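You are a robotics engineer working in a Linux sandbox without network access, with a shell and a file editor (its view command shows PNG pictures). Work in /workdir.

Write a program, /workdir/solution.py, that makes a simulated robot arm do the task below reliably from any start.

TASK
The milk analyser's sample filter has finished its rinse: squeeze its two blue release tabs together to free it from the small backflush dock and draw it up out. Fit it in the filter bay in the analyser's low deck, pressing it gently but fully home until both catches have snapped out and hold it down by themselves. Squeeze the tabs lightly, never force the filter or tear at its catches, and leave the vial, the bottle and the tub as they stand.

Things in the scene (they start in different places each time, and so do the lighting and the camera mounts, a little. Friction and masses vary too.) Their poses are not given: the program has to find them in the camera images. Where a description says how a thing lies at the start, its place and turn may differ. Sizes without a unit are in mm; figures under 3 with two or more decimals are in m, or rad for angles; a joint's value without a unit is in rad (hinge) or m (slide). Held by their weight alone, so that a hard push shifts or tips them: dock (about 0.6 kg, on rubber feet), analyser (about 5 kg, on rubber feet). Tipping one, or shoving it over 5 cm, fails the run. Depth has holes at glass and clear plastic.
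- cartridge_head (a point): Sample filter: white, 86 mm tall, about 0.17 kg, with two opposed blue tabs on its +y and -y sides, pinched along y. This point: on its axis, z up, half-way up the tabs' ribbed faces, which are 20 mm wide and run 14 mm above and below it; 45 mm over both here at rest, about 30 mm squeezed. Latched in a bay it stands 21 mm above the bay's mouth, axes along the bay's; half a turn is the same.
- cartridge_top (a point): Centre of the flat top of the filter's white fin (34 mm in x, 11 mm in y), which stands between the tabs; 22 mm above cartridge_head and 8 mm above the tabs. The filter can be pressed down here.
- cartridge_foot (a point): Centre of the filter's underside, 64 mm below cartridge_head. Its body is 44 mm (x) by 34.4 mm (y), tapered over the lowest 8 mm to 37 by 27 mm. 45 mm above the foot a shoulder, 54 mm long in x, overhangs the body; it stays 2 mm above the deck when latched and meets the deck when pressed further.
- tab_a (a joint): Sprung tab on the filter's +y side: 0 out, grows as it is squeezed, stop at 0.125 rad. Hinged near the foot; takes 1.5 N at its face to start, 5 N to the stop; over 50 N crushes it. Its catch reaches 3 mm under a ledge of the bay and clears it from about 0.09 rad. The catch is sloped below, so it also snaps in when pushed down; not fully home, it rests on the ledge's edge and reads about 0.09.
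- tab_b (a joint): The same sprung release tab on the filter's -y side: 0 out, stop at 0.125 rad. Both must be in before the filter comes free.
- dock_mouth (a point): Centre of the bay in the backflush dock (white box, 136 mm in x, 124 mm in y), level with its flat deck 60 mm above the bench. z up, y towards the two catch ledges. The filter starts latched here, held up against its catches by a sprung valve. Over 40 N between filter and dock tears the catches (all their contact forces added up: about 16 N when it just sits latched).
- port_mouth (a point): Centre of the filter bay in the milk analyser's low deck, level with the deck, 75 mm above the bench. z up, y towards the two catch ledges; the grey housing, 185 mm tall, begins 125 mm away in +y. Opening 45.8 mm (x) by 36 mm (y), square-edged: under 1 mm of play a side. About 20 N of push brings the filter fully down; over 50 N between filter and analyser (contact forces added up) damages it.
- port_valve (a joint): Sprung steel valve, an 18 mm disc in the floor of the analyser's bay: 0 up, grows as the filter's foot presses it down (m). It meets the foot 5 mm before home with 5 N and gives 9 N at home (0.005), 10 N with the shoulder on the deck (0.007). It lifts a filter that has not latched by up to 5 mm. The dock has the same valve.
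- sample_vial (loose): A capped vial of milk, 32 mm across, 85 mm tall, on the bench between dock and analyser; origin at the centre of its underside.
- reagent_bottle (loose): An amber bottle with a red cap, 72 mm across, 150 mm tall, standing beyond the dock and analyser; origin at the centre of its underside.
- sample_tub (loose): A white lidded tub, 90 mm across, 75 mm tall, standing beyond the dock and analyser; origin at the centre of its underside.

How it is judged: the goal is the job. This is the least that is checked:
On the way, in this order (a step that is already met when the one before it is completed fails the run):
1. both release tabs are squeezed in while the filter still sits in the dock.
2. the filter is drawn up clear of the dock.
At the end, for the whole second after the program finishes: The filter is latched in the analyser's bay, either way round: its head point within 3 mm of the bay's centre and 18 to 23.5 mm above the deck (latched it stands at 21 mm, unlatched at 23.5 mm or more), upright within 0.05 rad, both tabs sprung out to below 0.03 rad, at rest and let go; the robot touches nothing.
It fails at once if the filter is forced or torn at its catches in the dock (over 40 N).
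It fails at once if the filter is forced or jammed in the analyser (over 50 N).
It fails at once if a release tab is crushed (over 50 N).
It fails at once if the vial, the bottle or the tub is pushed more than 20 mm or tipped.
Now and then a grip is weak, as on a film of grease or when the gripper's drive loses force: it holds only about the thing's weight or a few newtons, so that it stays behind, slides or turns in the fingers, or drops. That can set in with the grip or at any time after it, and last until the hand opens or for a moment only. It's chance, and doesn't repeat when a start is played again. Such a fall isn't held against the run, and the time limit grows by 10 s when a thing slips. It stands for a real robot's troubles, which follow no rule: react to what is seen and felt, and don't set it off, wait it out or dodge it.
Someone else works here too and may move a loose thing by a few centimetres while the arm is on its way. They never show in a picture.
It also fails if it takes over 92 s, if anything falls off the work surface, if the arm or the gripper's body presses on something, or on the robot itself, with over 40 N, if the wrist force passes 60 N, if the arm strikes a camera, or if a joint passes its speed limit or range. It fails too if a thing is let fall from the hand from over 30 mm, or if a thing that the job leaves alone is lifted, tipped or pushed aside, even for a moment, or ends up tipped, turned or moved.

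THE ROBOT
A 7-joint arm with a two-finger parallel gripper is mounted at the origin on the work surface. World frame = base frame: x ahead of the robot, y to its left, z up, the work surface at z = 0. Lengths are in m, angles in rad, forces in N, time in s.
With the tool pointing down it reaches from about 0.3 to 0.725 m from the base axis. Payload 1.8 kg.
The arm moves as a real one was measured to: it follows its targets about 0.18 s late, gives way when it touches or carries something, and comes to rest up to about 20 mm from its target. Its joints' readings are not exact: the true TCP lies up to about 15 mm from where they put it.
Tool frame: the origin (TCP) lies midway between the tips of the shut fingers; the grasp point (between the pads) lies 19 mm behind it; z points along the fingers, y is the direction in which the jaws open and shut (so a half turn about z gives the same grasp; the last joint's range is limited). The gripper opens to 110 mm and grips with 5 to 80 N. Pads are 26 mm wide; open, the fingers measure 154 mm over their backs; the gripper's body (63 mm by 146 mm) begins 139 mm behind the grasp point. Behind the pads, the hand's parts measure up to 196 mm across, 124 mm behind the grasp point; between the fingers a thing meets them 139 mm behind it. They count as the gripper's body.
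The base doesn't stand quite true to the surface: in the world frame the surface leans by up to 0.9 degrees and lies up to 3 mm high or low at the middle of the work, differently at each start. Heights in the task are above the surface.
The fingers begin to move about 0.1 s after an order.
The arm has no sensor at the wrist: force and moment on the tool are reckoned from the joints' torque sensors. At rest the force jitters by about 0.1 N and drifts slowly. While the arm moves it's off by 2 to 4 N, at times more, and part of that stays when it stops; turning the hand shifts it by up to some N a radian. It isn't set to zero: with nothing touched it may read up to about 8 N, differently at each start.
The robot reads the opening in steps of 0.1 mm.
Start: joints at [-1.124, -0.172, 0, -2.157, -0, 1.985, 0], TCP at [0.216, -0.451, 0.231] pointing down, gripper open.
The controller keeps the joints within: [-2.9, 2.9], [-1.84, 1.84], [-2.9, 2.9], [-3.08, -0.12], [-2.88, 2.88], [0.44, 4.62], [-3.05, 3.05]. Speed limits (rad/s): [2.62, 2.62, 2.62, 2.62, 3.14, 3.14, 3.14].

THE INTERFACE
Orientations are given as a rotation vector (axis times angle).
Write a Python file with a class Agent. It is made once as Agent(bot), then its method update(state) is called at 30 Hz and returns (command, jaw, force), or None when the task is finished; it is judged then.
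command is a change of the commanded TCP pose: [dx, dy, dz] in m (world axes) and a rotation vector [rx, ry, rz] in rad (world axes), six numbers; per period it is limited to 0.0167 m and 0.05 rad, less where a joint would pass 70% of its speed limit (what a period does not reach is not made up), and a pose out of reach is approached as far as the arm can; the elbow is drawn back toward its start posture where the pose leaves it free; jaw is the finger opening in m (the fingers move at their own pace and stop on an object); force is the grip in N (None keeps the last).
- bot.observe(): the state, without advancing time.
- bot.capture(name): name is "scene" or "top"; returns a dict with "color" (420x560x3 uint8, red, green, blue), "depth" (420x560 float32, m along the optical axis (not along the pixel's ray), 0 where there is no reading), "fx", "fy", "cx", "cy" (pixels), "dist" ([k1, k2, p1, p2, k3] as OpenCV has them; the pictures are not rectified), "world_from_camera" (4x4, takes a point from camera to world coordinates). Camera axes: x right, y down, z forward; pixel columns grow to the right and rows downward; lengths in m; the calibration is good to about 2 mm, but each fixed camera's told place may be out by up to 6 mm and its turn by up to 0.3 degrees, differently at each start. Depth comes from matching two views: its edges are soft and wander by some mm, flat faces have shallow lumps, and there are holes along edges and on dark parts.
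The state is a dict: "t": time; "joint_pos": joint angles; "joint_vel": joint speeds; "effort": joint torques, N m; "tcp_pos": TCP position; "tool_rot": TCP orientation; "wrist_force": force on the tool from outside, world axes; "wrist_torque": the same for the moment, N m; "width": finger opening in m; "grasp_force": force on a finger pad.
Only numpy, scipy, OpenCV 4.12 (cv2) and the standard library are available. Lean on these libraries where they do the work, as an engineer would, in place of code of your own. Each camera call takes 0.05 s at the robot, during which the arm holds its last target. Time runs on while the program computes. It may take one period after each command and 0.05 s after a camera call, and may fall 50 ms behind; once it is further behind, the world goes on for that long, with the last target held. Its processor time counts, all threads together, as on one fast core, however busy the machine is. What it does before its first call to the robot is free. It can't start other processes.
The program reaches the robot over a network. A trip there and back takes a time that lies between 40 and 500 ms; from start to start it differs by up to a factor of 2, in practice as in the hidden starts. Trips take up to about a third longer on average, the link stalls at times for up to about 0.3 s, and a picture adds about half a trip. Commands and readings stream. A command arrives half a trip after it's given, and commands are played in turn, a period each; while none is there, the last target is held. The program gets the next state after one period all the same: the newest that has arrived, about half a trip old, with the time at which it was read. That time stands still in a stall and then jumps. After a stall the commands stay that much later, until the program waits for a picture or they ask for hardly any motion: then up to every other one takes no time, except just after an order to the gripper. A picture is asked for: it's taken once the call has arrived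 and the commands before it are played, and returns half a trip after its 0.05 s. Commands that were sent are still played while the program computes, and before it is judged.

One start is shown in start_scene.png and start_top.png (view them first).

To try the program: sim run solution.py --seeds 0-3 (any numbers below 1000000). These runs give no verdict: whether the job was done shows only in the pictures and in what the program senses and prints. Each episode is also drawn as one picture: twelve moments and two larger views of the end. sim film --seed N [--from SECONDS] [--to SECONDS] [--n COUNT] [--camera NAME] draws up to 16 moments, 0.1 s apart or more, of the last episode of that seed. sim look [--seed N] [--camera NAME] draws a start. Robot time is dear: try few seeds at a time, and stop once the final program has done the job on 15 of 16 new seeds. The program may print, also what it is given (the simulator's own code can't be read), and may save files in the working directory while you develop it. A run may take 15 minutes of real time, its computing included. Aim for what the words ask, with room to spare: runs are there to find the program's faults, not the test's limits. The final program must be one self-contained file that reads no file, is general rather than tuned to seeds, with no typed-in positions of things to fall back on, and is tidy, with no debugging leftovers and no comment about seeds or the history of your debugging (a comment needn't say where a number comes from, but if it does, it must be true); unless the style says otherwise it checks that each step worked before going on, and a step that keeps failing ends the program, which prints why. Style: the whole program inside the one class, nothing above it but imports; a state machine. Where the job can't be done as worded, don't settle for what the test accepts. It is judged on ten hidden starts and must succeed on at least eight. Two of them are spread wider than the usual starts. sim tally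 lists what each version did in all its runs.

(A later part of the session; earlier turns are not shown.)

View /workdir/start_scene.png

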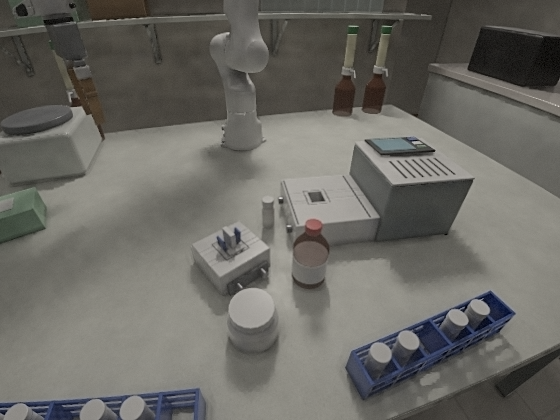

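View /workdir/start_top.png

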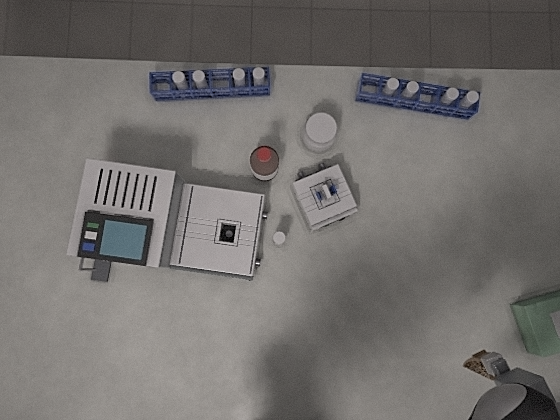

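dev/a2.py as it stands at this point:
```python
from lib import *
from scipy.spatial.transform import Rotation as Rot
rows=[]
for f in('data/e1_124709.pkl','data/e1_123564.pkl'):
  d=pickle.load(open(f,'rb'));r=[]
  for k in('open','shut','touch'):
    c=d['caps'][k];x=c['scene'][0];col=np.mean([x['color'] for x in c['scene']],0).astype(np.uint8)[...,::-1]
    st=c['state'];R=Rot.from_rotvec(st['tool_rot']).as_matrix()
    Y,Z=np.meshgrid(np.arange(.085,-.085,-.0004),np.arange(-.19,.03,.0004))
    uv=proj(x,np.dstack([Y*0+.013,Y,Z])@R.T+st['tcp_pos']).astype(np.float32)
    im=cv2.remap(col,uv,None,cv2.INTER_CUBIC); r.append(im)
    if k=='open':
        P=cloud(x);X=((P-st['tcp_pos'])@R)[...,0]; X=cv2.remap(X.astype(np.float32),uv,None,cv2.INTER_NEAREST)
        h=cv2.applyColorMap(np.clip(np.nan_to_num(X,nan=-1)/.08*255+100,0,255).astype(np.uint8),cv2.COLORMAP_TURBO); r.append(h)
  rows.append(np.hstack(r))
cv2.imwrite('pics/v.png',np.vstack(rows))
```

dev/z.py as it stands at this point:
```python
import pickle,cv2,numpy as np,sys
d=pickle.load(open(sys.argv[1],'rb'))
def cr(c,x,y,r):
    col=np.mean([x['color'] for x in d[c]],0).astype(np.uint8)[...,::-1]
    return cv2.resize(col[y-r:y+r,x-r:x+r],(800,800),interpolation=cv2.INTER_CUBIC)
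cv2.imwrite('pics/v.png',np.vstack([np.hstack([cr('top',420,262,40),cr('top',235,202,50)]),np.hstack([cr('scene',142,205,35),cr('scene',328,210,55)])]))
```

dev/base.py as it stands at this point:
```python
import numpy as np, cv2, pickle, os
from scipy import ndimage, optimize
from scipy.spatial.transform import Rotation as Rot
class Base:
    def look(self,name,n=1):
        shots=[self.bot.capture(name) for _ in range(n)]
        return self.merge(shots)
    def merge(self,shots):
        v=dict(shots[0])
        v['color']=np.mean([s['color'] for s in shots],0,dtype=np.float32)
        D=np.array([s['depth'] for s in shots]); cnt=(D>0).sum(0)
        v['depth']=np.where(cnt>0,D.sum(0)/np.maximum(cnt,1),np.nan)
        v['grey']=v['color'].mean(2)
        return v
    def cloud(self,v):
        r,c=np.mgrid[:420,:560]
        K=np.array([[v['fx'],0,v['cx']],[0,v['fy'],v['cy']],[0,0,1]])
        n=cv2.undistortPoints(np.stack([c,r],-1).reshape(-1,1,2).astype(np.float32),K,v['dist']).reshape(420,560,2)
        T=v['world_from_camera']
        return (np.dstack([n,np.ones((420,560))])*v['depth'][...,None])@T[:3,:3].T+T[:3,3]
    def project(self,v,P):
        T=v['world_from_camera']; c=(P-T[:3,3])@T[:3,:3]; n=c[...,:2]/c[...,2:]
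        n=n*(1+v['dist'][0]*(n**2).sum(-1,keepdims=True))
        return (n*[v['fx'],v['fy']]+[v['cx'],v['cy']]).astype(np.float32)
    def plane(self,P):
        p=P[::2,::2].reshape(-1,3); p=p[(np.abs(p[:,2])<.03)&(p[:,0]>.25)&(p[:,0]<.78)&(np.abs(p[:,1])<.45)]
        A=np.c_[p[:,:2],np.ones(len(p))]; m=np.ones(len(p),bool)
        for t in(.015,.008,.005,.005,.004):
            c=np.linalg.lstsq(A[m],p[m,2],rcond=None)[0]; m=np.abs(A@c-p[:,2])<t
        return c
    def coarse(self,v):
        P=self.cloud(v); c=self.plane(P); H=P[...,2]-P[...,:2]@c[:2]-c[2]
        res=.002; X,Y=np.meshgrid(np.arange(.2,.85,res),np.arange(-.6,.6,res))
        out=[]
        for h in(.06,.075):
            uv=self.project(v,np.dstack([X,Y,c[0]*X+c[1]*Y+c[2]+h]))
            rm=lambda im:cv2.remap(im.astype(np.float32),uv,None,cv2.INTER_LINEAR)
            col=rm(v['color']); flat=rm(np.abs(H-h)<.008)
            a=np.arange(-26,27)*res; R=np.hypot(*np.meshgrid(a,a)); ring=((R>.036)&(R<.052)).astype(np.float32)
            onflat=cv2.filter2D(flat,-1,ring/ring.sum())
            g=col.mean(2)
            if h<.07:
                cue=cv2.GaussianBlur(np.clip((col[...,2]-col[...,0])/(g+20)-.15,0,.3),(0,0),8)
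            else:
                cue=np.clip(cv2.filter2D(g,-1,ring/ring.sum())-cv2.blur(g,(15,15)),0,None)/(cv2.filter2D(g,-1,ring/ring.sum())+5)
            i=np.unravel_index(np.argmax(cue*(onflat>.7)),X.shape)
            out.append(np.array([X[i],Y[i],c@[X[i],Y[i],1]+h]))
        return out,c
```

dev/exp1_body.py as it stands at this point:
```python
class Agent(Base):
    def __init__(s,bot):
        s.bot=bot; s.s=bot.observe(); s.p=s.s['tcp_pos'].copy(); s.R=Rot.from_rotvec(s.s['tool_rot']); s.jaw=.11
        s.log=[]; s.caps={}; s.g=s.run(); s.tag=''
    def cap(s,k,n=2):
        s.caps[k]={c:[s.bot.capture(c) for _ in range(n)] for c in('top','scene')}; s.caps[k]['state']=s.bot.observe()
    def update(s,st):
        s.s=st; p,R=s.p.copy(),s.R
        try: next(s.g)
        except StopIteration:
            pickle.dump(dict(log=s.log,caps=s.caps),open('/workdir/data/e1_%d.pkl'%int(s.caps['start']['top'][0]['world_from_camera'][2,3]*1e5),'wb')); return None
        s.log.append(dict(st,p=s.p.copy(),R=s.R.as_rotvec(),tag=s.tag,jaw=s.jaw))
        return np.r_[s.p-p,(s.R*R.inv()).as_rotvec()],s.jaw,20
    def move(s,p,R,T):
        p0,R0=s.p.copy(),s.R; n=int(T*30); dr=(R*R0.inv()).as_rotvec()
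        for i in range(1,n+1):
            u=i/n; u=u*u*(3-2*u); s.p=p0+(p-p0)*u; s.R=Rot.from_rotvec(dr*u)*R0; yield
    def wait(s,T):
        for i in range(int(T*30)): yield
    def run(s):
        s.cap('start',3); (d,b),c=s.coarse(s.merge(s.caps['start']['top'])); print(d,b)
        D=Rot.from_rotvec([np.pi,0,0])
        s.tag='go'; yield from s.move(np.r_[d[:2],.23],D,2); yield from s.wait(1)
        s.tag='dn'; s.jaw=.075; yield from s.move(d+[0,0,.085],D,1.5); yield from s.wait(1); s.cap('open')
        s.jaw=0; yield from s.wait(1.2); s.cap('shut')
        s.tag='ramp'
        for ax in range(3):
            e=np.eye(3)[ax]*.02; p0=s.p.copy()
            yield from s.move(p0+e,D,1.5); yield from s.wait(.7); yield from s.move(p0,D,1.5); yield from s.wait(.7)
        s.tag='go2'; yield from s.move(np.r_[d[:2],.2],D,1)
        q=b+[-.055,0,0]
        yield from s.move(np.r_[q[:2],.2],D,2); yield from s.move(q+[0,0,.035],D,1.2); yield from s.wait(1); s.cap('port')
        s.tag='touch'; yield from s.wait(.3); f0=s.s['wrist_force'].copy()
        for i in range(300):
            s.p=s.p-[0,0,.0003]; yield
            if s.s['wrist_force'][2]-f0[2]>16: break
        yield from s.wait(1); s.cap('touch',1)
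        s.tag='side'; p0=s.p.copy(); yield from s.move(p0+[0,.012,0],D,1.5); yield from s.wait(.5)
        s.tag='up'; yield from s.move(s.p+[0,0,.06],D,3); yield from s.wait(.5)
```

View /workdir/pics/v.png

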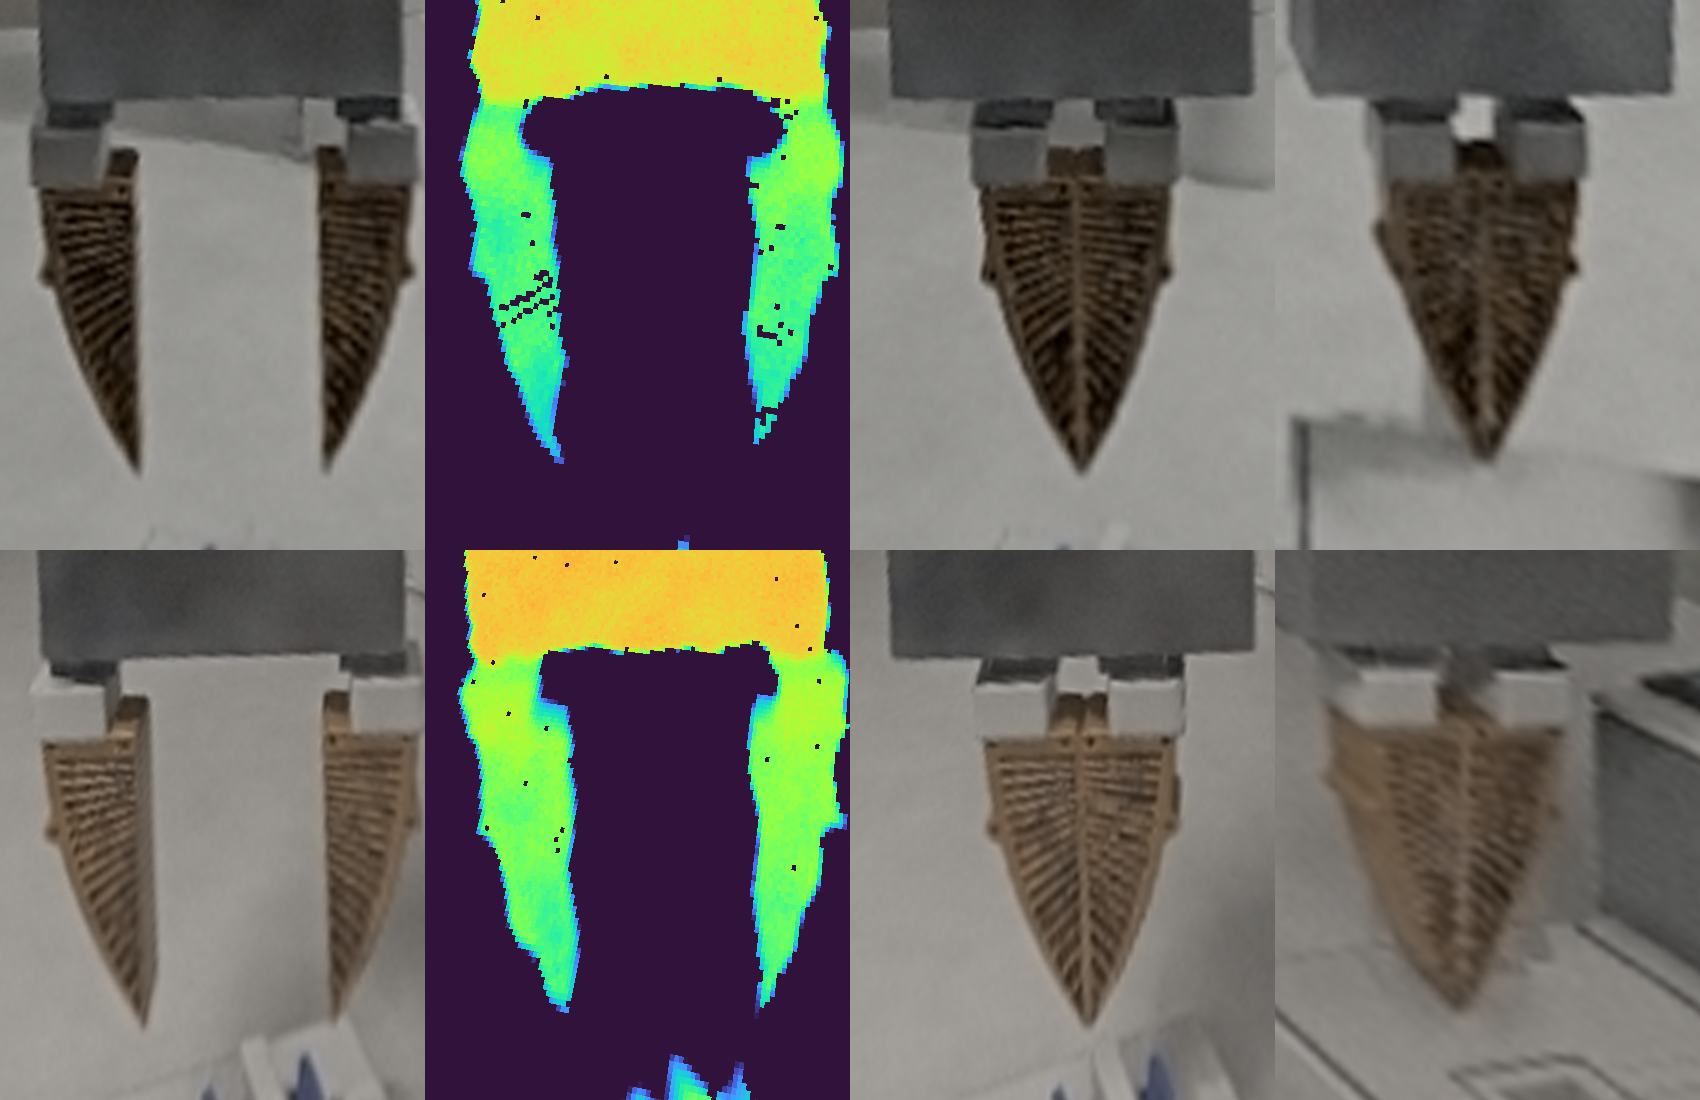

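```bash
cd /workdir; cat > dev/hand.py <<'E'
from base import *
class Hand(Base):
    S=np.array([0,.015,.03,.05,.072]); TH=np.array([.001,.009,.016,.0245,.031]); HB=np.array([.009,.013]); TOP=.114; BODY=.158; FACE=.0315; IN=0.; MX=.013
    def sample(self,im,uv):
        return ndimage.map_coordinates(im,[uv[...,1],uv[...,0]],order=1,mode='nearest')
    def outline(self,v,p,R,w,holding):
        """Tool-frame points on the hand's outline, their outward normals in the picture, and which feature image shows them"""
        pts,nrm,kind=[],[],[]
        def add(cands,tangent,out,k):
            uv=[self.project(v,c@R.T+p) for c in cands]
            t=self.project(v,(cands[0]+tangent*.002)@R.T+p)-uv[0]
            n=t[:,::-1]*[1,-1]/np.linalg.norm(t,axis=1,keepdims=True)
            n*=np.sign((n*(self.project(v,(cands[0]+np.array(out)*.002)@R.T+p)-uv[0])).sum(1,keepdims=True))
            far=((uv[-1]-uv[0])*n).sum(1,keepdims=True)>0
            pts.append(np.where(far,cands[-1],cands[0]));nrm.append(n);kind.append(np.full(len(n),k))
        for side in(-1,1):
            s=np.arange(.007,.07,.003); th=np.interp(s,self.S,self.TH); b=np.interp(s,[0,.11],self.HB)
            add([np.c_[e*b,side*(w/2+th),-s] for e in(1,-1)],np.c_[0*s,side*np.gradient(th,s),-1+0*s],[0,side,0],0)
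            if w>.02:
                s=np.arange(.045 if holding else .007,.105,.003); b=np.interp(s,[0,.11],self.HB)
                add([np.c_[e*b,0*s+side*(w/2+self.IN),-s] for e in(1,-1)],np.array([0,0,-1.]),[0,-side,0],0)
            y=side*(w/2+np.arange(.017,.034,.002))
            add([np.c_[0*y+self.MX,y,0*y-self.TOP]],np.array([0,1.,0]),[0,0,-1],0)
        y=np.arange(-.068,.069,.003); y=y[(np.abs(y)<w/2+.002)|(np.abs(y)>w/2+.048)]
        add([np.c_[0*y+self.FACE,y,0*y-self.BODY]],np.array([0,1.,0]),[0,0,1],1)
        return np.vstack(pts),np.vstack(nrm),np.concatenate(kind)
    def edges(self,feat,uv,n,kind,reach):
        d=np.arange(-reach,reach+.01,.25); q=uv[:,None]+d[None,:,None]*n[:,None]
        g=np.zeros(q.shape[:2])
        for k,f in enumerate(feat):
            m=kind==k
            g[m]=self.sample(f,q[m]+.75*n[m,None])-self.sample(f,q[m]-.75*n[m,None])
        peak=g.max(1); wgt=np.clip(g-.6*peak[:,None],0,None)+1e-9
        wgt*=np.abs(d-d[g.argmax(1)][:,None])<1.3
        return (wgt*d).sum(1)/wgt.sum(1),peak
    def fit_hand(self,v,st,x0,holding=False):
        p0,R0,w=st['tcp_pos'],Rot.from_rotvec(st['tool_rot']).as_matrix(),st['width']
        col=cv2.GaussianBlur(v['color'],(0,0),.6); feat=[col[...,2]-.6*col[...,0],.4*col.mean(2)]
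        pose=lambda x:(p0+x[:3],Rot.from_rotvec(x[3:]).as_matrix()@R0)
        x=x0.copy(); p,R=pose(x); T=v['world_from_camera']
        pts,n,kind=self.outline(v,p,R,w,holding); m=kind==0
        sh=np.stack(np.meshgrid(np.arange(-14,15.),np.arange(-14,15.)),-1).reshape(-1,2)
        q=self.project(v,pts[m]@R.T+p)+sh[:,None]
        sc=np.clip(self.sample(feat[0],q+n[m])-self.sample(feat[0],q-n[m]),-25,25).mean(1)
        x[:3]+=T[:3,:2]@sh[sc.argmax()]*((p-T[:3,3])@T[:3,2])/v['fx']
        P=self.cloud(v); Y,Z=np.meshgrid(np.arange(-.055,.056,.005),-np.arange(.17,.205,.005)); face=np.c_[0*Y.ravel()+self.FACE,Y.ravel(),Z.ravel()]
        sig=np.array([.02,.02,.02,.015,.015,.008])
        for reach in(3,2,2):
            p,R=pose(x); pts,n,kind=self.outline(v,p,R,w,holding); uv=self.project(v,pts@R.T+p)
            d,peak=self.edges(feat,uv,n,kind,reach); ok=peak>4; tgt=uv+d[:,None]*n
            ij=np.clip(np.rint(self.project(v,face@R.T+p)).astype(int),0,[559,419]); Q=P[ij[:,1],ij[:,0]]; Q=Q[np.isfinite(Q[:,0])]
            def res(x):
                p,R=pose(x)
                e=((self.project(v,pts@R.T+p)-tgt)*n).sum(1)*ok
                return np.r_[e/.4,((Q-p)@R[:,0]-self.FACE)/.004,(x-x0)/sig]
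            r=optimize.least_squares(res,x,loss='soft_l1',x_scale=sig,diff_step=None,max_nfev=12); x=r.x
        self.dbg=dict(pts=pts,tgt=tgt,n=n,ok=ok,Q=Q,kind=kind,r=r.fun,uv=self.project(v,pts@pose(x)[1].T+pose(x)[0]))
        return x,np.mean(ok&(np.abs(r.fun[:len(ok)])<2))
E
sed -i 's/return (n\*\[v\[.fx.\],v\[.fy.\]\]+\[v\[.cx.\],v\[.cy.\]\]).astype(np.float32)/return n*[v["fx"],v["fy"]]+[v["cx"],v["cy"]]/; s/uv=self.project(v,np.dstack(\[X,Y,c\[0\]\*X+c\[1\]\*Y+c\[2\]+h\]))/&.astype(np.float32)/' dev/base.py
cat > dev/a3.py <<'E'
from hand import *
import time
np.set_printoptions(precision=1,suppress=True,linewidth=200)
H=Hand(); data=[]
for f in('data/e1_124709.pkl','data/e1_123564.pkl'):
  d=pickle.load(open(f,'rb')); c=H.plane(H.cloud(H.merge(d['caps']['start']['scene'])))
  for k in('open','shut','port','touch'):
    data.append((f,k,H.merge(d['caps'][k]['scene']),d['caps'][k]['state'],c))
def getp(): return np.r_[H.TH,H.HB,H.TOP,H.IN]
def setp(a): H.TH,H.HB,H.TOP,H.IN=a[:5],a[5:7],a[7],a[8]
import copy
for it in range(5):
  X=[];ims=[]
  for f,k,v,st,c in data:
    t=time.time();x,q=H.fit_hand(v,st,np.zeros(6));X.append(x);p=st['tcp_pos']+x[:3]
    if it in(0,4):print(k,x*1e3,'%.2f'%q,'h %.1f'%((p[2]-c@[p[0],p[1],1])*1e3),'t %.2f'%(time.time()-t))
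    D=H.dbg; u0=D['uv'].mean(0).astype(int)-[55,60]; im=cv2.resize(v['color'][u0[1]:u0[1]+120,u0[0]:u0[0]+110,::-1].astype(np.uint8),None,fx=4,fy=4,interpolation=cv2.INTER_CUBIC)
    for a,b in zip(D['uv'],D['tgt']):
        cv2.circle(im,tuple(((a-u0+.5)*4).astype(int)),1,(0,255,0),-1);cv2.circle(im,tuple(((b-u0+.5)*4).astype(int)),1,(0,0,255),-1)
    ims.append(im); X[-1]=(x,D)
  a0=getp()
  def res(z):
    setp(z[:9]);out=[(z[:9]-a0)/.003]
    for i,((f,k,v,st,c),(x,D)) in enumerate(zip(data,X)):
        x=z[9+6*i:15+6*i];p=st['tcp_pos']+x[:3];R=Rot.from_rotvec(x[3:]).as_matrix()@Rot.from_rotvec(st['tool_rot']).as_matrix()
        pts,_,_=H.outline(v,p,R,st['width'],False)
        out+=[((H.project(v,pts@R.T+p)-D['tgt'])*D['n']).sum(1)*D['ok']/.4,((D['Q']-p)@R[:,0]-H.FACE)/.004,x[3:]/.01]
    return np.concatenate(out)
  r=optimize.least_squares(res,np.r_[a0,np.concatenate([x for x,_ in X])],loss='soft_l1',x_scale=.01,max_nfev=10);setp(r.x[:9]);print(getp()*1e3,r.cost)
cv2.imwrite('pics/v.png',np.vstack([np.hstack(ims[:4]),np.hstack(ims[4:])]))
E
python3 dev/a3.py
```

View /workdir/pics/v.png

```text
open [ -2.1   7.3  -5.8  17.9 -65.6  -3.1] 0.87 h 142.4 t 0.12
shut [ -3.4   7.4  -6.1  13.8 -61.9  -5.3] 0.75 h 141.9 t 0.18
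port [ -6.7   3.7  -5.6   7.1 -48.7  -1.8] 0.88 h 107.2 t 0.09
touch [ -6.1   2.7  -4.8   3.4 -50.7   1.6] 0.95 h 75.9 t 0.09
open [ -0.6  10.3  -6.6  36.2 -56.1  -5.3] 0.78 h 135.1 t 0.09
shut [  0.3   9.7  -6.4  19.3 -61.2   4.9] 0.66 h 135.0 t 0.09
port [ -9.7   0.1  -4.9  16.6 -19.   -3.7] 0.59 h 99.9 t 0.07
touch [ -4.   -5.3  -2.2 -21.8 -56.7  -2.4] 0.88 h 77.0 t 0.09
[  0.9   8.9  17.1  25.5  33.   10.8  11.9 116.3   0.7] 291.7386543791454
[  2.9  10.9  18.6  26.7  33.9  14.2  12.8 114.7   1.5] 293.42686838015277
[  2.4  10.8  18.4  26.7  33.8  15.2  13.4 114.6   1.6] 318.9326337894478
[  2.4  10.6  18.2  26.6  33.8  15.5  13.5 114.6   1.6] 323.6173006008639
open [-13.2   7.3  -5.6  17.9  -7.7  -2.7] 1.00 h 142.5 t 0.11
shut [-14.4   7.4  -5.8  15.2  -3.3  -5. ] 1.00 h 142.2 t 0.09
port [-18.3   5.7  -5.7  16.7  13.3  -7.1] 0.96 h 107.0 t 0.10
touch [-17.3   4.4  -5.2   8.8   8.6  -0.9] 0.93 h 75.5 t 0.09
open [ -9.8   9.4  -6.4  36.4  -8.2 -26.4] 0.96 h 135.4 t 0.12
shut [-9.6  9.3 -6.2 22.8 -8.3  2.2] 1.00 h 135.3 t 0.10
port [-30.9  13.   -5.9  32.9  92.1  12.2] 0.79 h 99.1 t 0.10
touch [-27.6  11.1  -5.6  36.1  67.6  11.4] 0.84 h 73.8 t 0.10
[  2.5  10.6  18.2  26.6  33.8  15.5  13.5 114.6   1.6] 328.1268299837269
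```

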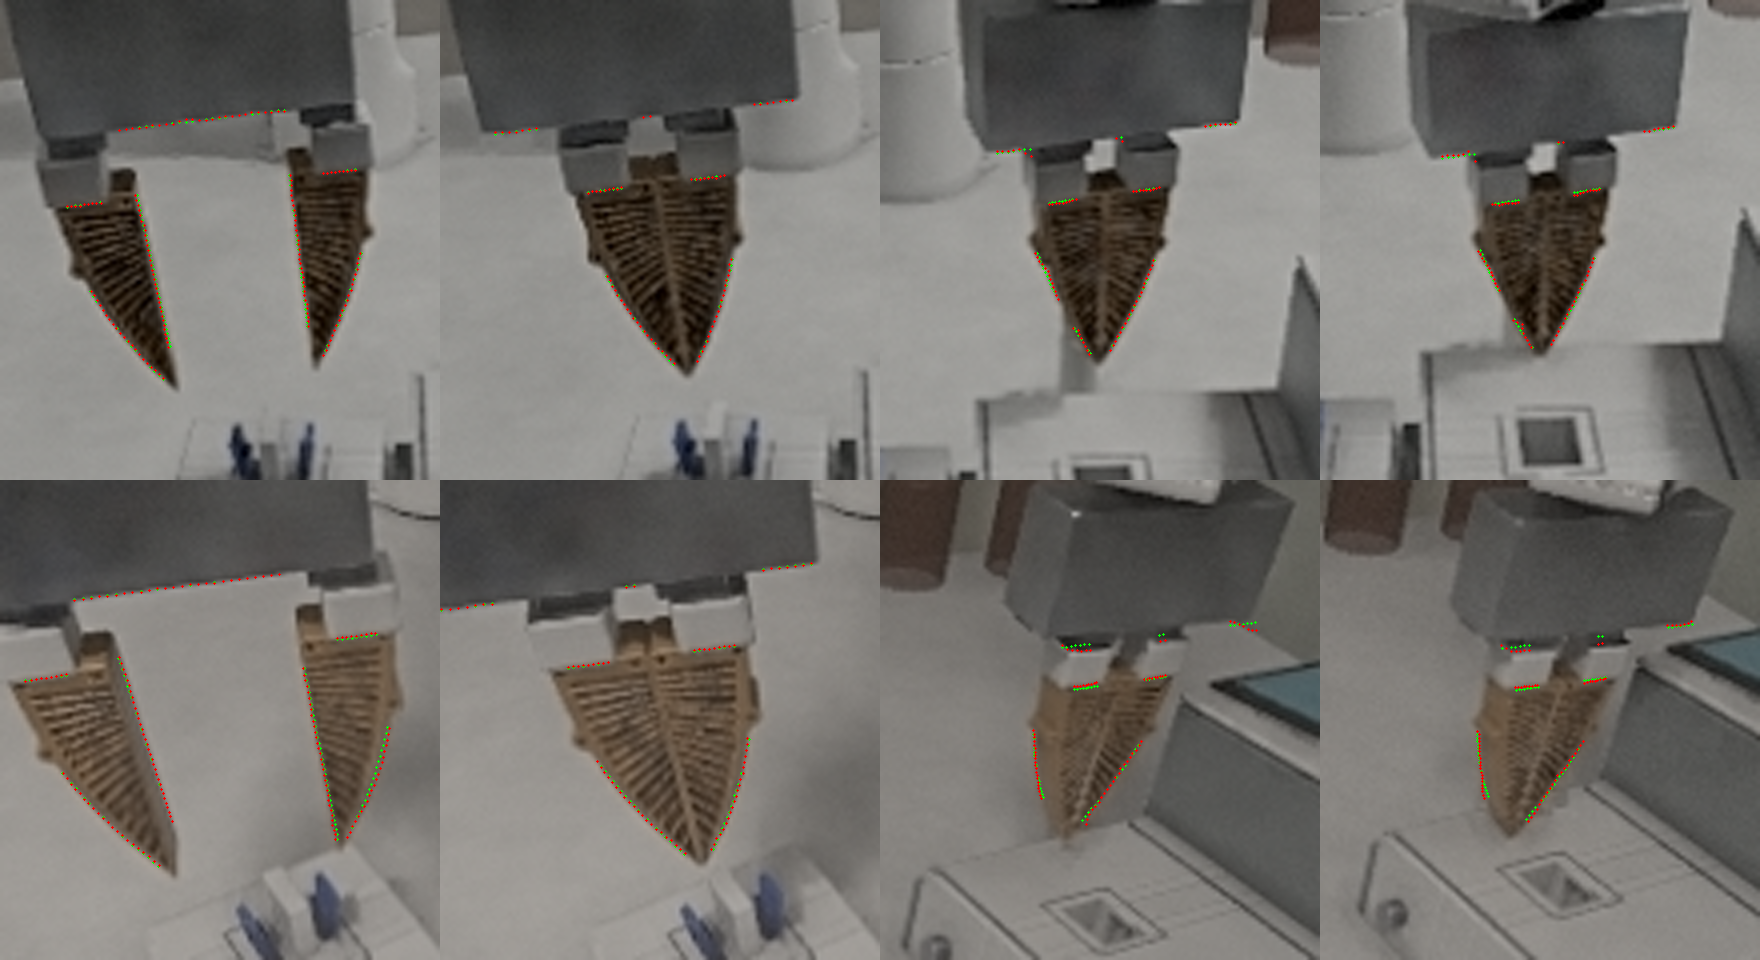

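```bash
cd /workdir; python3 - <<'E'
s=open('dev/exp1_body.py').read()
s=s[:s.index("        D=Rot.from_rotvec")].replace('e1_','e2_')+'''        D=Rot.from_rotvec([np.pi,0,0]); s.jaw=.05
        Y=lambda a:Rot.from_rotvec([0,0,np.radians(a)])*D
        p=np.array([.64,-.12,.2])
        yield from s.move(p+[0,0,.03],Y(-90),2.5); yield from s.move(p,Y(-90),.6)
        for a in(-90,-60,-30,0,30,60,90):
            yield from s.move(p,Y(a),.7); yield from s.wait(.8); s.cap('y%d'%a)
        yield from s.move(p,Y(0),1.5); yield from s.wait(1)
        s.tag='dither'
        for f,A in((5,.008),(3,.008),(7.5,.012)):
            for e in([.015,.015,.015],[0,0,0]):
                yield from s.move(p+e,Y(0),.5); yield from s.wait(.7)
                for i in range(36):
                    a=A*min(1,(36-i-1)/20); ph=2*np.pi*f*i/30
                    s.p=p+e+a*np.array([np.sin(ph),np.sin(ph+2.1),np.sin(ph+4.2)]); yield
                yield from s.wait(.5)
'''
open('dev/exp2.py','w').write(open('dev/base.py').read()+s)
E
sim run dev/exp2.py --seeds 11-12; cat > dev/a4.py <<'E'
from hand import *
import glob
np.set_printoptions(precision=1,suppress=True,linewidth=200)
H=Hand();rows=[]
for f in sorted(glob.glob('data/e2*')):
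  d=pickle.load(open(f,'rb'));r=[]
  for a in(-90,-30,0,90):
    c=d['caps']['y%d'%a];v=H.merge(c['scene']);u=H.project(v,c['state']['tcp_pos']).astype(int)
    r.append(cv2.resize(cv2.getRectSubPix(v['color'][...,::-1].astype(np.uint8),(110,170),(float(u[0]-5),float(u[1]-70))),None,fx=4,fy=4,interpolation=cv2.INTER_CUBIC))
  rows.append(np.hstack(r))
L=[l for l in d['log'] if l['tag']=='dither']
for k in range(6):
  S=L[k*87:(k+1)*87]; g=S[30]['p']
  for i in (35,45,47,49,51,60,70,86):
    l=S[i];e=(Rot.from_rotvec(l['tool_rot'])*Rot.from_rotvec(l['R']).inv()).as_rotvec();print(k,i,(l['tcp_pos']-g)*1e3,e*1e3,l['wrist_force'])
cv2.imwrite('pics/v.png',np.vstack(rows))
E
python3 dev/a4.py
```

View /workdir/pics/v.png

```text
seed 11: ran (41.83 s, 0.16 s of it while the program computed)
  peaks (forces smoothed over 0.04 s; joint_speed as a share of its limit): {'wrist_N': 1.42, 'joint_speed': 0.47}
  printed:
    [ 0.454      -0.308       0.06076907] [0.618      0.132      0.07370649]
seed 12: ran (41.88 s, 0.23 s of it while the program computed)
  peaks (forces smoothed over 0.04 s; joint_speed as a share of its limit): {'wrist_N': 2.88, 'joint_speed': 0.47}
  printed:
    [ 0.526      -0.122       0.06369644] [0.478     0.174     0.0767032]
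seed 11 drawn, picture: /workdir/pics/film_10_11.png
seed 12 drawn, picture: /workdir/pics/film_10_12.png
2 run
0 35 [-1.4 -1.5 -4.1] [ -3.8 -10.9  35.1] [-1.3  2.7 -2.8]
0 45 [-1.3 -0.8 -5.1] [-3.2 -9.5 34.2] [-1.8  2.5 -2.3]
0 47 [-0.3 -0.8 -5.5] [-3.2 -9.  34.3] [-0.3  2.1 -3.3]
0 49 [-0.2 -1.4 -5. ] [-3.1 -8.6 33.3] [-3.5  0.8 -0.5]
0 51 [-0.  -0.4 -5.2] [-2.6 -8.3 33. ] [-3.3  2.  -2.8]
0 60 [ 1.6 -0.5 -5.5] [-1.9 -7.5 32. ] [ 1.4  1.5 -3.2]
0 70 [ 1.8 -0.1 -5.6] [-1.2 -7.2 32.2] [-1.5 -0.  -3.4]
0 86 [ 1.8 -0.1 -5.6] [-1.1 -7.3 32.1] [-1.  -0.1 -0.3]
1 35 [ 4.   0.2 -4.9] [ 3.2 11.7  6.5] [-1.4  2.2 -2.1]
1 45 [ 4.2  1.1 -5.9] [ 3.6 10.7  7.8] [-0.8  2.5 -3. ]
1 47 [ 3.8  0.3 -5. ] [3.5 9.8 6.6] [ 0.3  0.8 -2.5]
1 49 [ 2.8  1.1 -4.8] [3.8 9.5 7.3] [-3.1  1.  -3.9]
1 51 [ 2.8  1.4 -5. ] [4.  9.5 7.8] [-2.3 -0.9 -3.1]
1 60 [ 1.3  1.2 -3.9] [4.5 8.3 6.9] [-1.9  1.  -0.3]
1 70 [ 1.2  1.8 -3.9] [5.1 8.2 7.6] [-2.4  1.8 -0.3]
1 86 [ 1.1  1.8 -4. ] [5.2 8.2 7.7] [-2.9  3.5 -0.2]
2 35 [-1.5  1.4 -4.6] [  8.3 -12.1  31.5] [-2.1  2.1 -1. ]
2 45 [-0.8  2.1 -6.3] [  8.8 -10.3  31.5] [-2.9  2.7 -0.7]
2 47 [ 1.2  1.1 -6.5] [  8.8 -10.3  30.6] [ 0.6  3.  -1.7]
2 49 [ 1.5  0.2 -5.4] [  8.7 -10.1  29.3] [0.2 0.6 0.1]
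2 51 [ 1.3  0.6 -4.1] [  8.7 -10.8  29.5] [-0.7  2.8 -1.4]
2 60 [ 2.5  0.7 -4.9] [ 9.  -9.4 27.5] [-1.3  1.3 -0.1]
2 70 [ 2.6  1.8 -5.5] [ 9.3 -8.3 28.9] [-1.9  2.8 -1. ]
2 86 [ 2.6  1.9 -5.5] [ 9.3 -8.3 29. ] [-1.2  2.3 -1.6]
3 35 [ 4.4  2.7 -4.8] [10.4 10.3  4.6] [-1.2  3.1 -1.5]
3 45 [ 4.6  3.  -6.5] [10.3  9.1  5.2] [-2.3  3.  -2.6]
3 47 [ 4.5  2.1 -6.5] [10.2  9.   3.7] [-0.7  2.1 -3.7]
3 49 [ 4.4  0.8 -5. ] [9.7 6.8 1.9] [-0.1 -0.3 -2.4]
3 51 [ 3.1  1.3 -3.4] [9.7 5.9 2.1] [-0.7  1.2 -1.3]
3 60 [ 1.7  1.6 -3.7] [10.   5.9  2.1] [-2.5  1.4 -1.4]
3 70 [ 0.7  2.9 -4. ] [10.6  7.1  3.7] [-1.   1.  -0.2]
3 86 [ 0.7  3.  -4. ] [10.6  7.1  3.8] [-1.6  1.4 -0.3]
4 35 [-1.3  2.3 -4.7] [  9.5 -12.2  28.5] [-1.8  2.4 -2.8]
4 45 [-0.5  2.8 -5.9] [  9.9 -10.8  29.1] [ 0.4 -0.2 -2.9]
4 47 [-0.6  3.3 -6.3] [ 10.1 -10.2  29.2] [-1.5  2.1 -2.1]
4 49 [-0.1  3.4 -6.4] [ 10.2 -10.   29.5] [-1.3  1.2 -3.2]
4 51 [-0.1  3.8 -6.6] [10.3 -9.7 29.5] [-2.1  2.9 -1.8]
4 60 [ 0.9  5.  -7.1] [10.7 -9.1 30.2] [-0.7  3.2 -2. ]
4 70 [ 1.3  5.4 -7.3] [10.8 -8.7 30.2] [-1.8  0.6 -3.5]
4 86 [ 1.2  5.4 -7.4] [10.8 -8.5 30.3] [-1.4  2.6 -3.4]
5 35 [ 3.9  6.  -7.2] [11.  10.1  6. ] [-0.9  1.5 -1.3]
5 45 [ 4.   6.4 -8.4] [10.9  9.2  6.5] [-1.   1.9 -2.3]
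5 47 [ 3.   7.  -8.8] [11.   9.   7.1] [-2.6  2.5 -1.3]
5 49 [ 2.9  7.  -8.8] [11.   9.   7.2] [ 0.5  1.2 -1.3]
5 51 [ 2.3  7.5 -8.9] [11.   8.6  7.7] [-2.   3.7 -2.2]
5 60 [ 1.8  7.9 -8.9] [11.   8.   8.1] [-2.2  1.6 -2.2]
5 70 [-1.4  9.5 -7.4] [11.3  7.5  9.7] [-1.7  3.2 -1.4]
5 86 [-1.4  9.3 -7.6] [11.2  7.5  9.4] [-2.3  3.1 -2.9]
```

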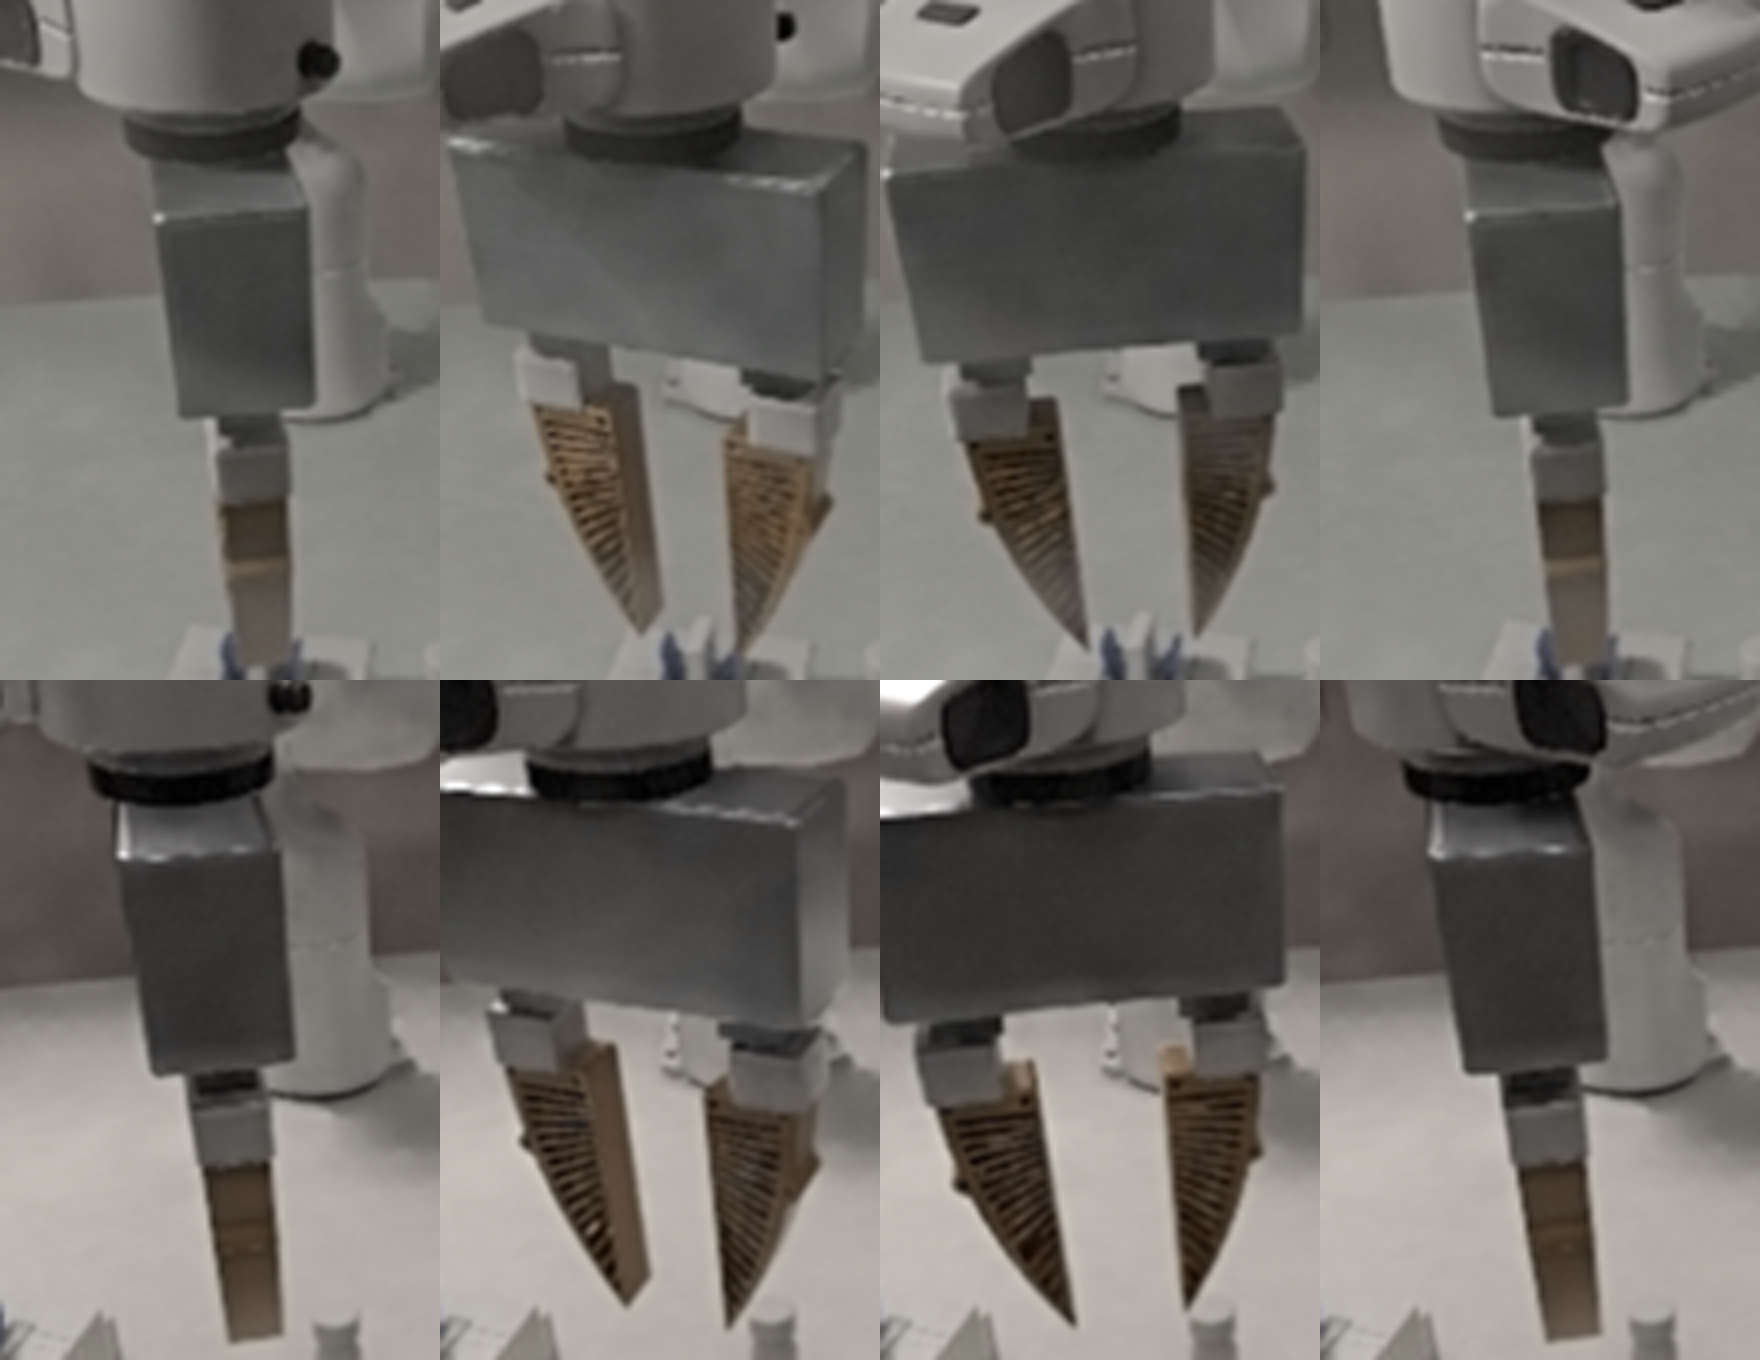

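```bash
cd /workdir; sed -i 's/FACE=.0315/FACE=.025/; s/HB=np.array(\[.009,.013\])/HB=np.array([.013,.013])/; s/col\[...,2\]-.6\*col\[...,0\],.4\*col.mean(2)/col[...,2]-.45*col[...,0],.5*col.mean(2)/' dev/hand.py
cat > dev/a3.py <<'E'
from hand import *
import time,glob
np.set_printoptions(precision=1,suppress=True,linewidth=200)
H=Hand(); data=[];g=0
for f in sorted(glob.glob('data/e[12]_*')):
  d=pickle.load(open(f,'rb')); c=H.plane(H.cloud(H.merge(d['caps']['start']['scene'])))
  for grp in ([('open','shut'),('port','touch')] if 'e1' in f else [('y-60','y-30','y0','y30','y60')]):
    for k in grp: data.append((g,k,H.merge(d['caps'][k]['scene']),d['caps'][k]['state'],c))
    g+=1
def getp(): return np.r_[H.TH,H.HB,H.TOP,H.IN,H.BODY,H.FACE,H.MX]
def setp(a): H.TH,H.HB,H.TOP,H.IN,H.BODY,H.FACE,H.MX=a[:5],a[5:7],*a[7:12]
A0=getp()
for it in range(4):
  X=[];ims=[]
  for f,k,v,st,c in data:
    x,q=H.fit_hand(v,st,np.zeros(6));p=st['tcp_pos']+x[:3]
    if it in(0,3):print(f,k,x*1e3,'%.2f'%q,'h %.1f'%((p[2]-c@[p[0],p[1],1])*1e3))
    X.append((x,H.dbg))
  a0=getp()
  def res(z):
    setp(z[:12]);out=[(z[:12]-A0)/.003]
    for i,((f,k,v,st,c),(x,D)) in enumerate(zip(data,X)):
        x=z[12+6*f:18+6*f];p=st['tcp_pos']+x[:3];R=Rot.from_rotvec(x[3:]).as_matrix()@Rot.from_rotvec(st['tool_rot']).as_matrix()
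        pts,_,_=H.outline(v,p,R,st['width'],False)
        out+=[((H.project(v,pts@R.T+p)-D['tgt'])*D['n']).sum(1)*D['ok']/.4,((D['Q']-p)@R[:,0]-H.FACE)/.004,x[3:]/.02]
        if k=='touch': out.append([(p[2]-c@[p[0],p[1],1]-.075)/.0005])
    return np.concatenate(out)
  x0=[[x for (x,_),dd in zip(X,data) if dd[0]==j][-1] for j in range(g)]
  r=optimize.least_squares(res,np.r_[a0,np.concatenate(x0)],loss='soft_l1',x_scale=.01,max_nfev=10);setp(r.x[:12]);print(getp()*1e3,r.cost)
print(r.x[12:].reshape(-1,6)*1e3)
E
python3 dev/a3.py
```

```text
0 open [-5.1  9.7 -5.9 29.6  2.7  2.6] 0.80 h 135.9
0 shut [-3.7  9.7 -5.7 19.6 -4.9  6.3] 0.70 h 135.8
1 port [ -9.3  -3.6   0.2 -12.   14.9  -5.4] 0.75 h 105.0
1 touch [ -9.   -4.8   0.1 -30.2   6.2  -4.6] 0.83 h 79.4
2 open [ -5.9   7.3  -4.9  17.4 -10.1  -1.9] 0.78 h 143.3
2 shut [-6.8  7.4 -5.1 15.2 -8.6 -4.2] 0.76 h 142.9
3 port [-9.8  3.1 -4.4  5.2  2.8 -2.1] 0.74 h 108.4
3 touch [-10.1   2.6  -3.7   5.2   5.6   0.4] 0.87 h 77.0
4 y-60 [-5.1  8.2 -8.2 22.7  7.6  6.1] 0.83 h 184.9
4 y-30 [-3.9  7.7 -8.3 19.  11.5  6.9] 0.80 h 184.6
4 y0 [ -0.8   7.7  -8.5  21.2  -2.6 -14.1] 0.81 h 184.3
4 y30 [ -7.7   8.3  -7.6  22.2  33.8 -33.6] 0.76 h 185.2
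4 y60 [ -8.5   7.8  -7.7  24.2  43.9 -38.8] 0.80 h 185.1
5 y-60 [-7.1  3.9 -4.4 21.3 12.7 16.2] 0.81 h 190.9
5 y-30 [-6.9  3.6 -5.  20.7 12.3 14.8] 0.81 h 190.1
5 y0 [-4.1  3.1 -5.4 14.8 -1.8 -3.9] 0.79 h 189.6
5 y30 [ -6.9   3.3  -4.7  18.   10.  -16.2] 0.76 h 190.3
5 y60 [ -7.7   3.3  -4.5  23.4  17.2 -21.4] 0.82 h 190.4
[  1.7   9.6  17.   25.3  32.8  12.3  12.4 117.5   0.6 158.1  24.9  13.2] 630.534902212499
[  2.1  10.   17.3  25.6  33.   12.4  12.4 117.9   0.7 158.   25.7  13.8] 760.6608689269924
[  2.2  10.1  17.4  25.7  33.   12.4  12.4 117.8   0.7 158.   25.7  13.7] 770.504258670456
0 open [ -6.3   9.8  -6.2  32.5   4.3 -17.2] 1.00 h 135.6
0 shut [-5.9  9.4 -5.9 21.7  2.6  3.5] 1.00 h 135.6
1 port [-19.6   4.8  -4.4  23.9  64.7  -0.6] 0.83 h 100.5
1 touch [-19.1   4.8  -5.2  31.   52.5   5.2] 0.88 h 74.2
2 open [-8.8  7.3 -5.6 18.1 -0.2 -3.3] 1.00 h 142.6
2 shut [-9.9  7.3 -5.8 15.4  3.5 -4.7] 1.00 h 142.2
3 port [-14.3   5.2  -5.7  17.   22.7  -4.2] 0.96 h 107.1
3 touch [-13.3   3.9  -5.   10.1  17.9  -0.5] 0.96 h 75.7
4 y-60 [ -6.9   8.  -10.9  21.    7.4 -13.6] 0.90 h 182.3
4 y-30 [ -5.9   7.8  -9.   20.8  15.  -15.4] 0.95 h 184.0
4 y0 [ -3.8   8.   -9.2  22.1   7.5 -17.4] 1.00 h 183.6
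4 y30 [-7.7  8.2 -9.  18.5 24.7 -4.7] 0.88 h 183.8
4 y60 [ -8.3   8.3 -10.2  26.   31.7 -18.1] 0.85 h 182.6
5 y-60 [-9.7  3.7 -7.4 20.8 15.4 -2.2] 0.87 h 187.9
5 y-30 [-8.9  3.5 -6.2 21.  15.9 -9.6] 0.94 h 188.9
5 y0 [-7.1  3.5 -6.1 17.9  8.2 -2.5] 0.99 h 188.9
5 y30 [-8.8  3.6 -5.9 18.6 14.3  7.6] 0.96 h 189.0
5 y60 [-11.2   3.5  -8.4  20.3  17.9  -5.2] 0.85 h 186.5
[  2.2  10.1  17.4  25.7  33.   12.4  12.4 117.8   0.7 158.   25.7  13.7] 772.3460785997844
[[ -6.2   9.8  -6.1  31.1   4.  -13.3]
 [-19.3   4.9  -4.7  28.4  59.    3.9]
 [ -9.2   7.3  -5.7  17.9   1.1  -5.5]
 [-14.    4.7  -5.5  16.2  21.4  -4.8]
 [ -5.9   7.9  -9.3  20.1  16.1 -11.7]
 [ -8.7   3.6  -6.3  20.9  14.7  -2.7]]
```

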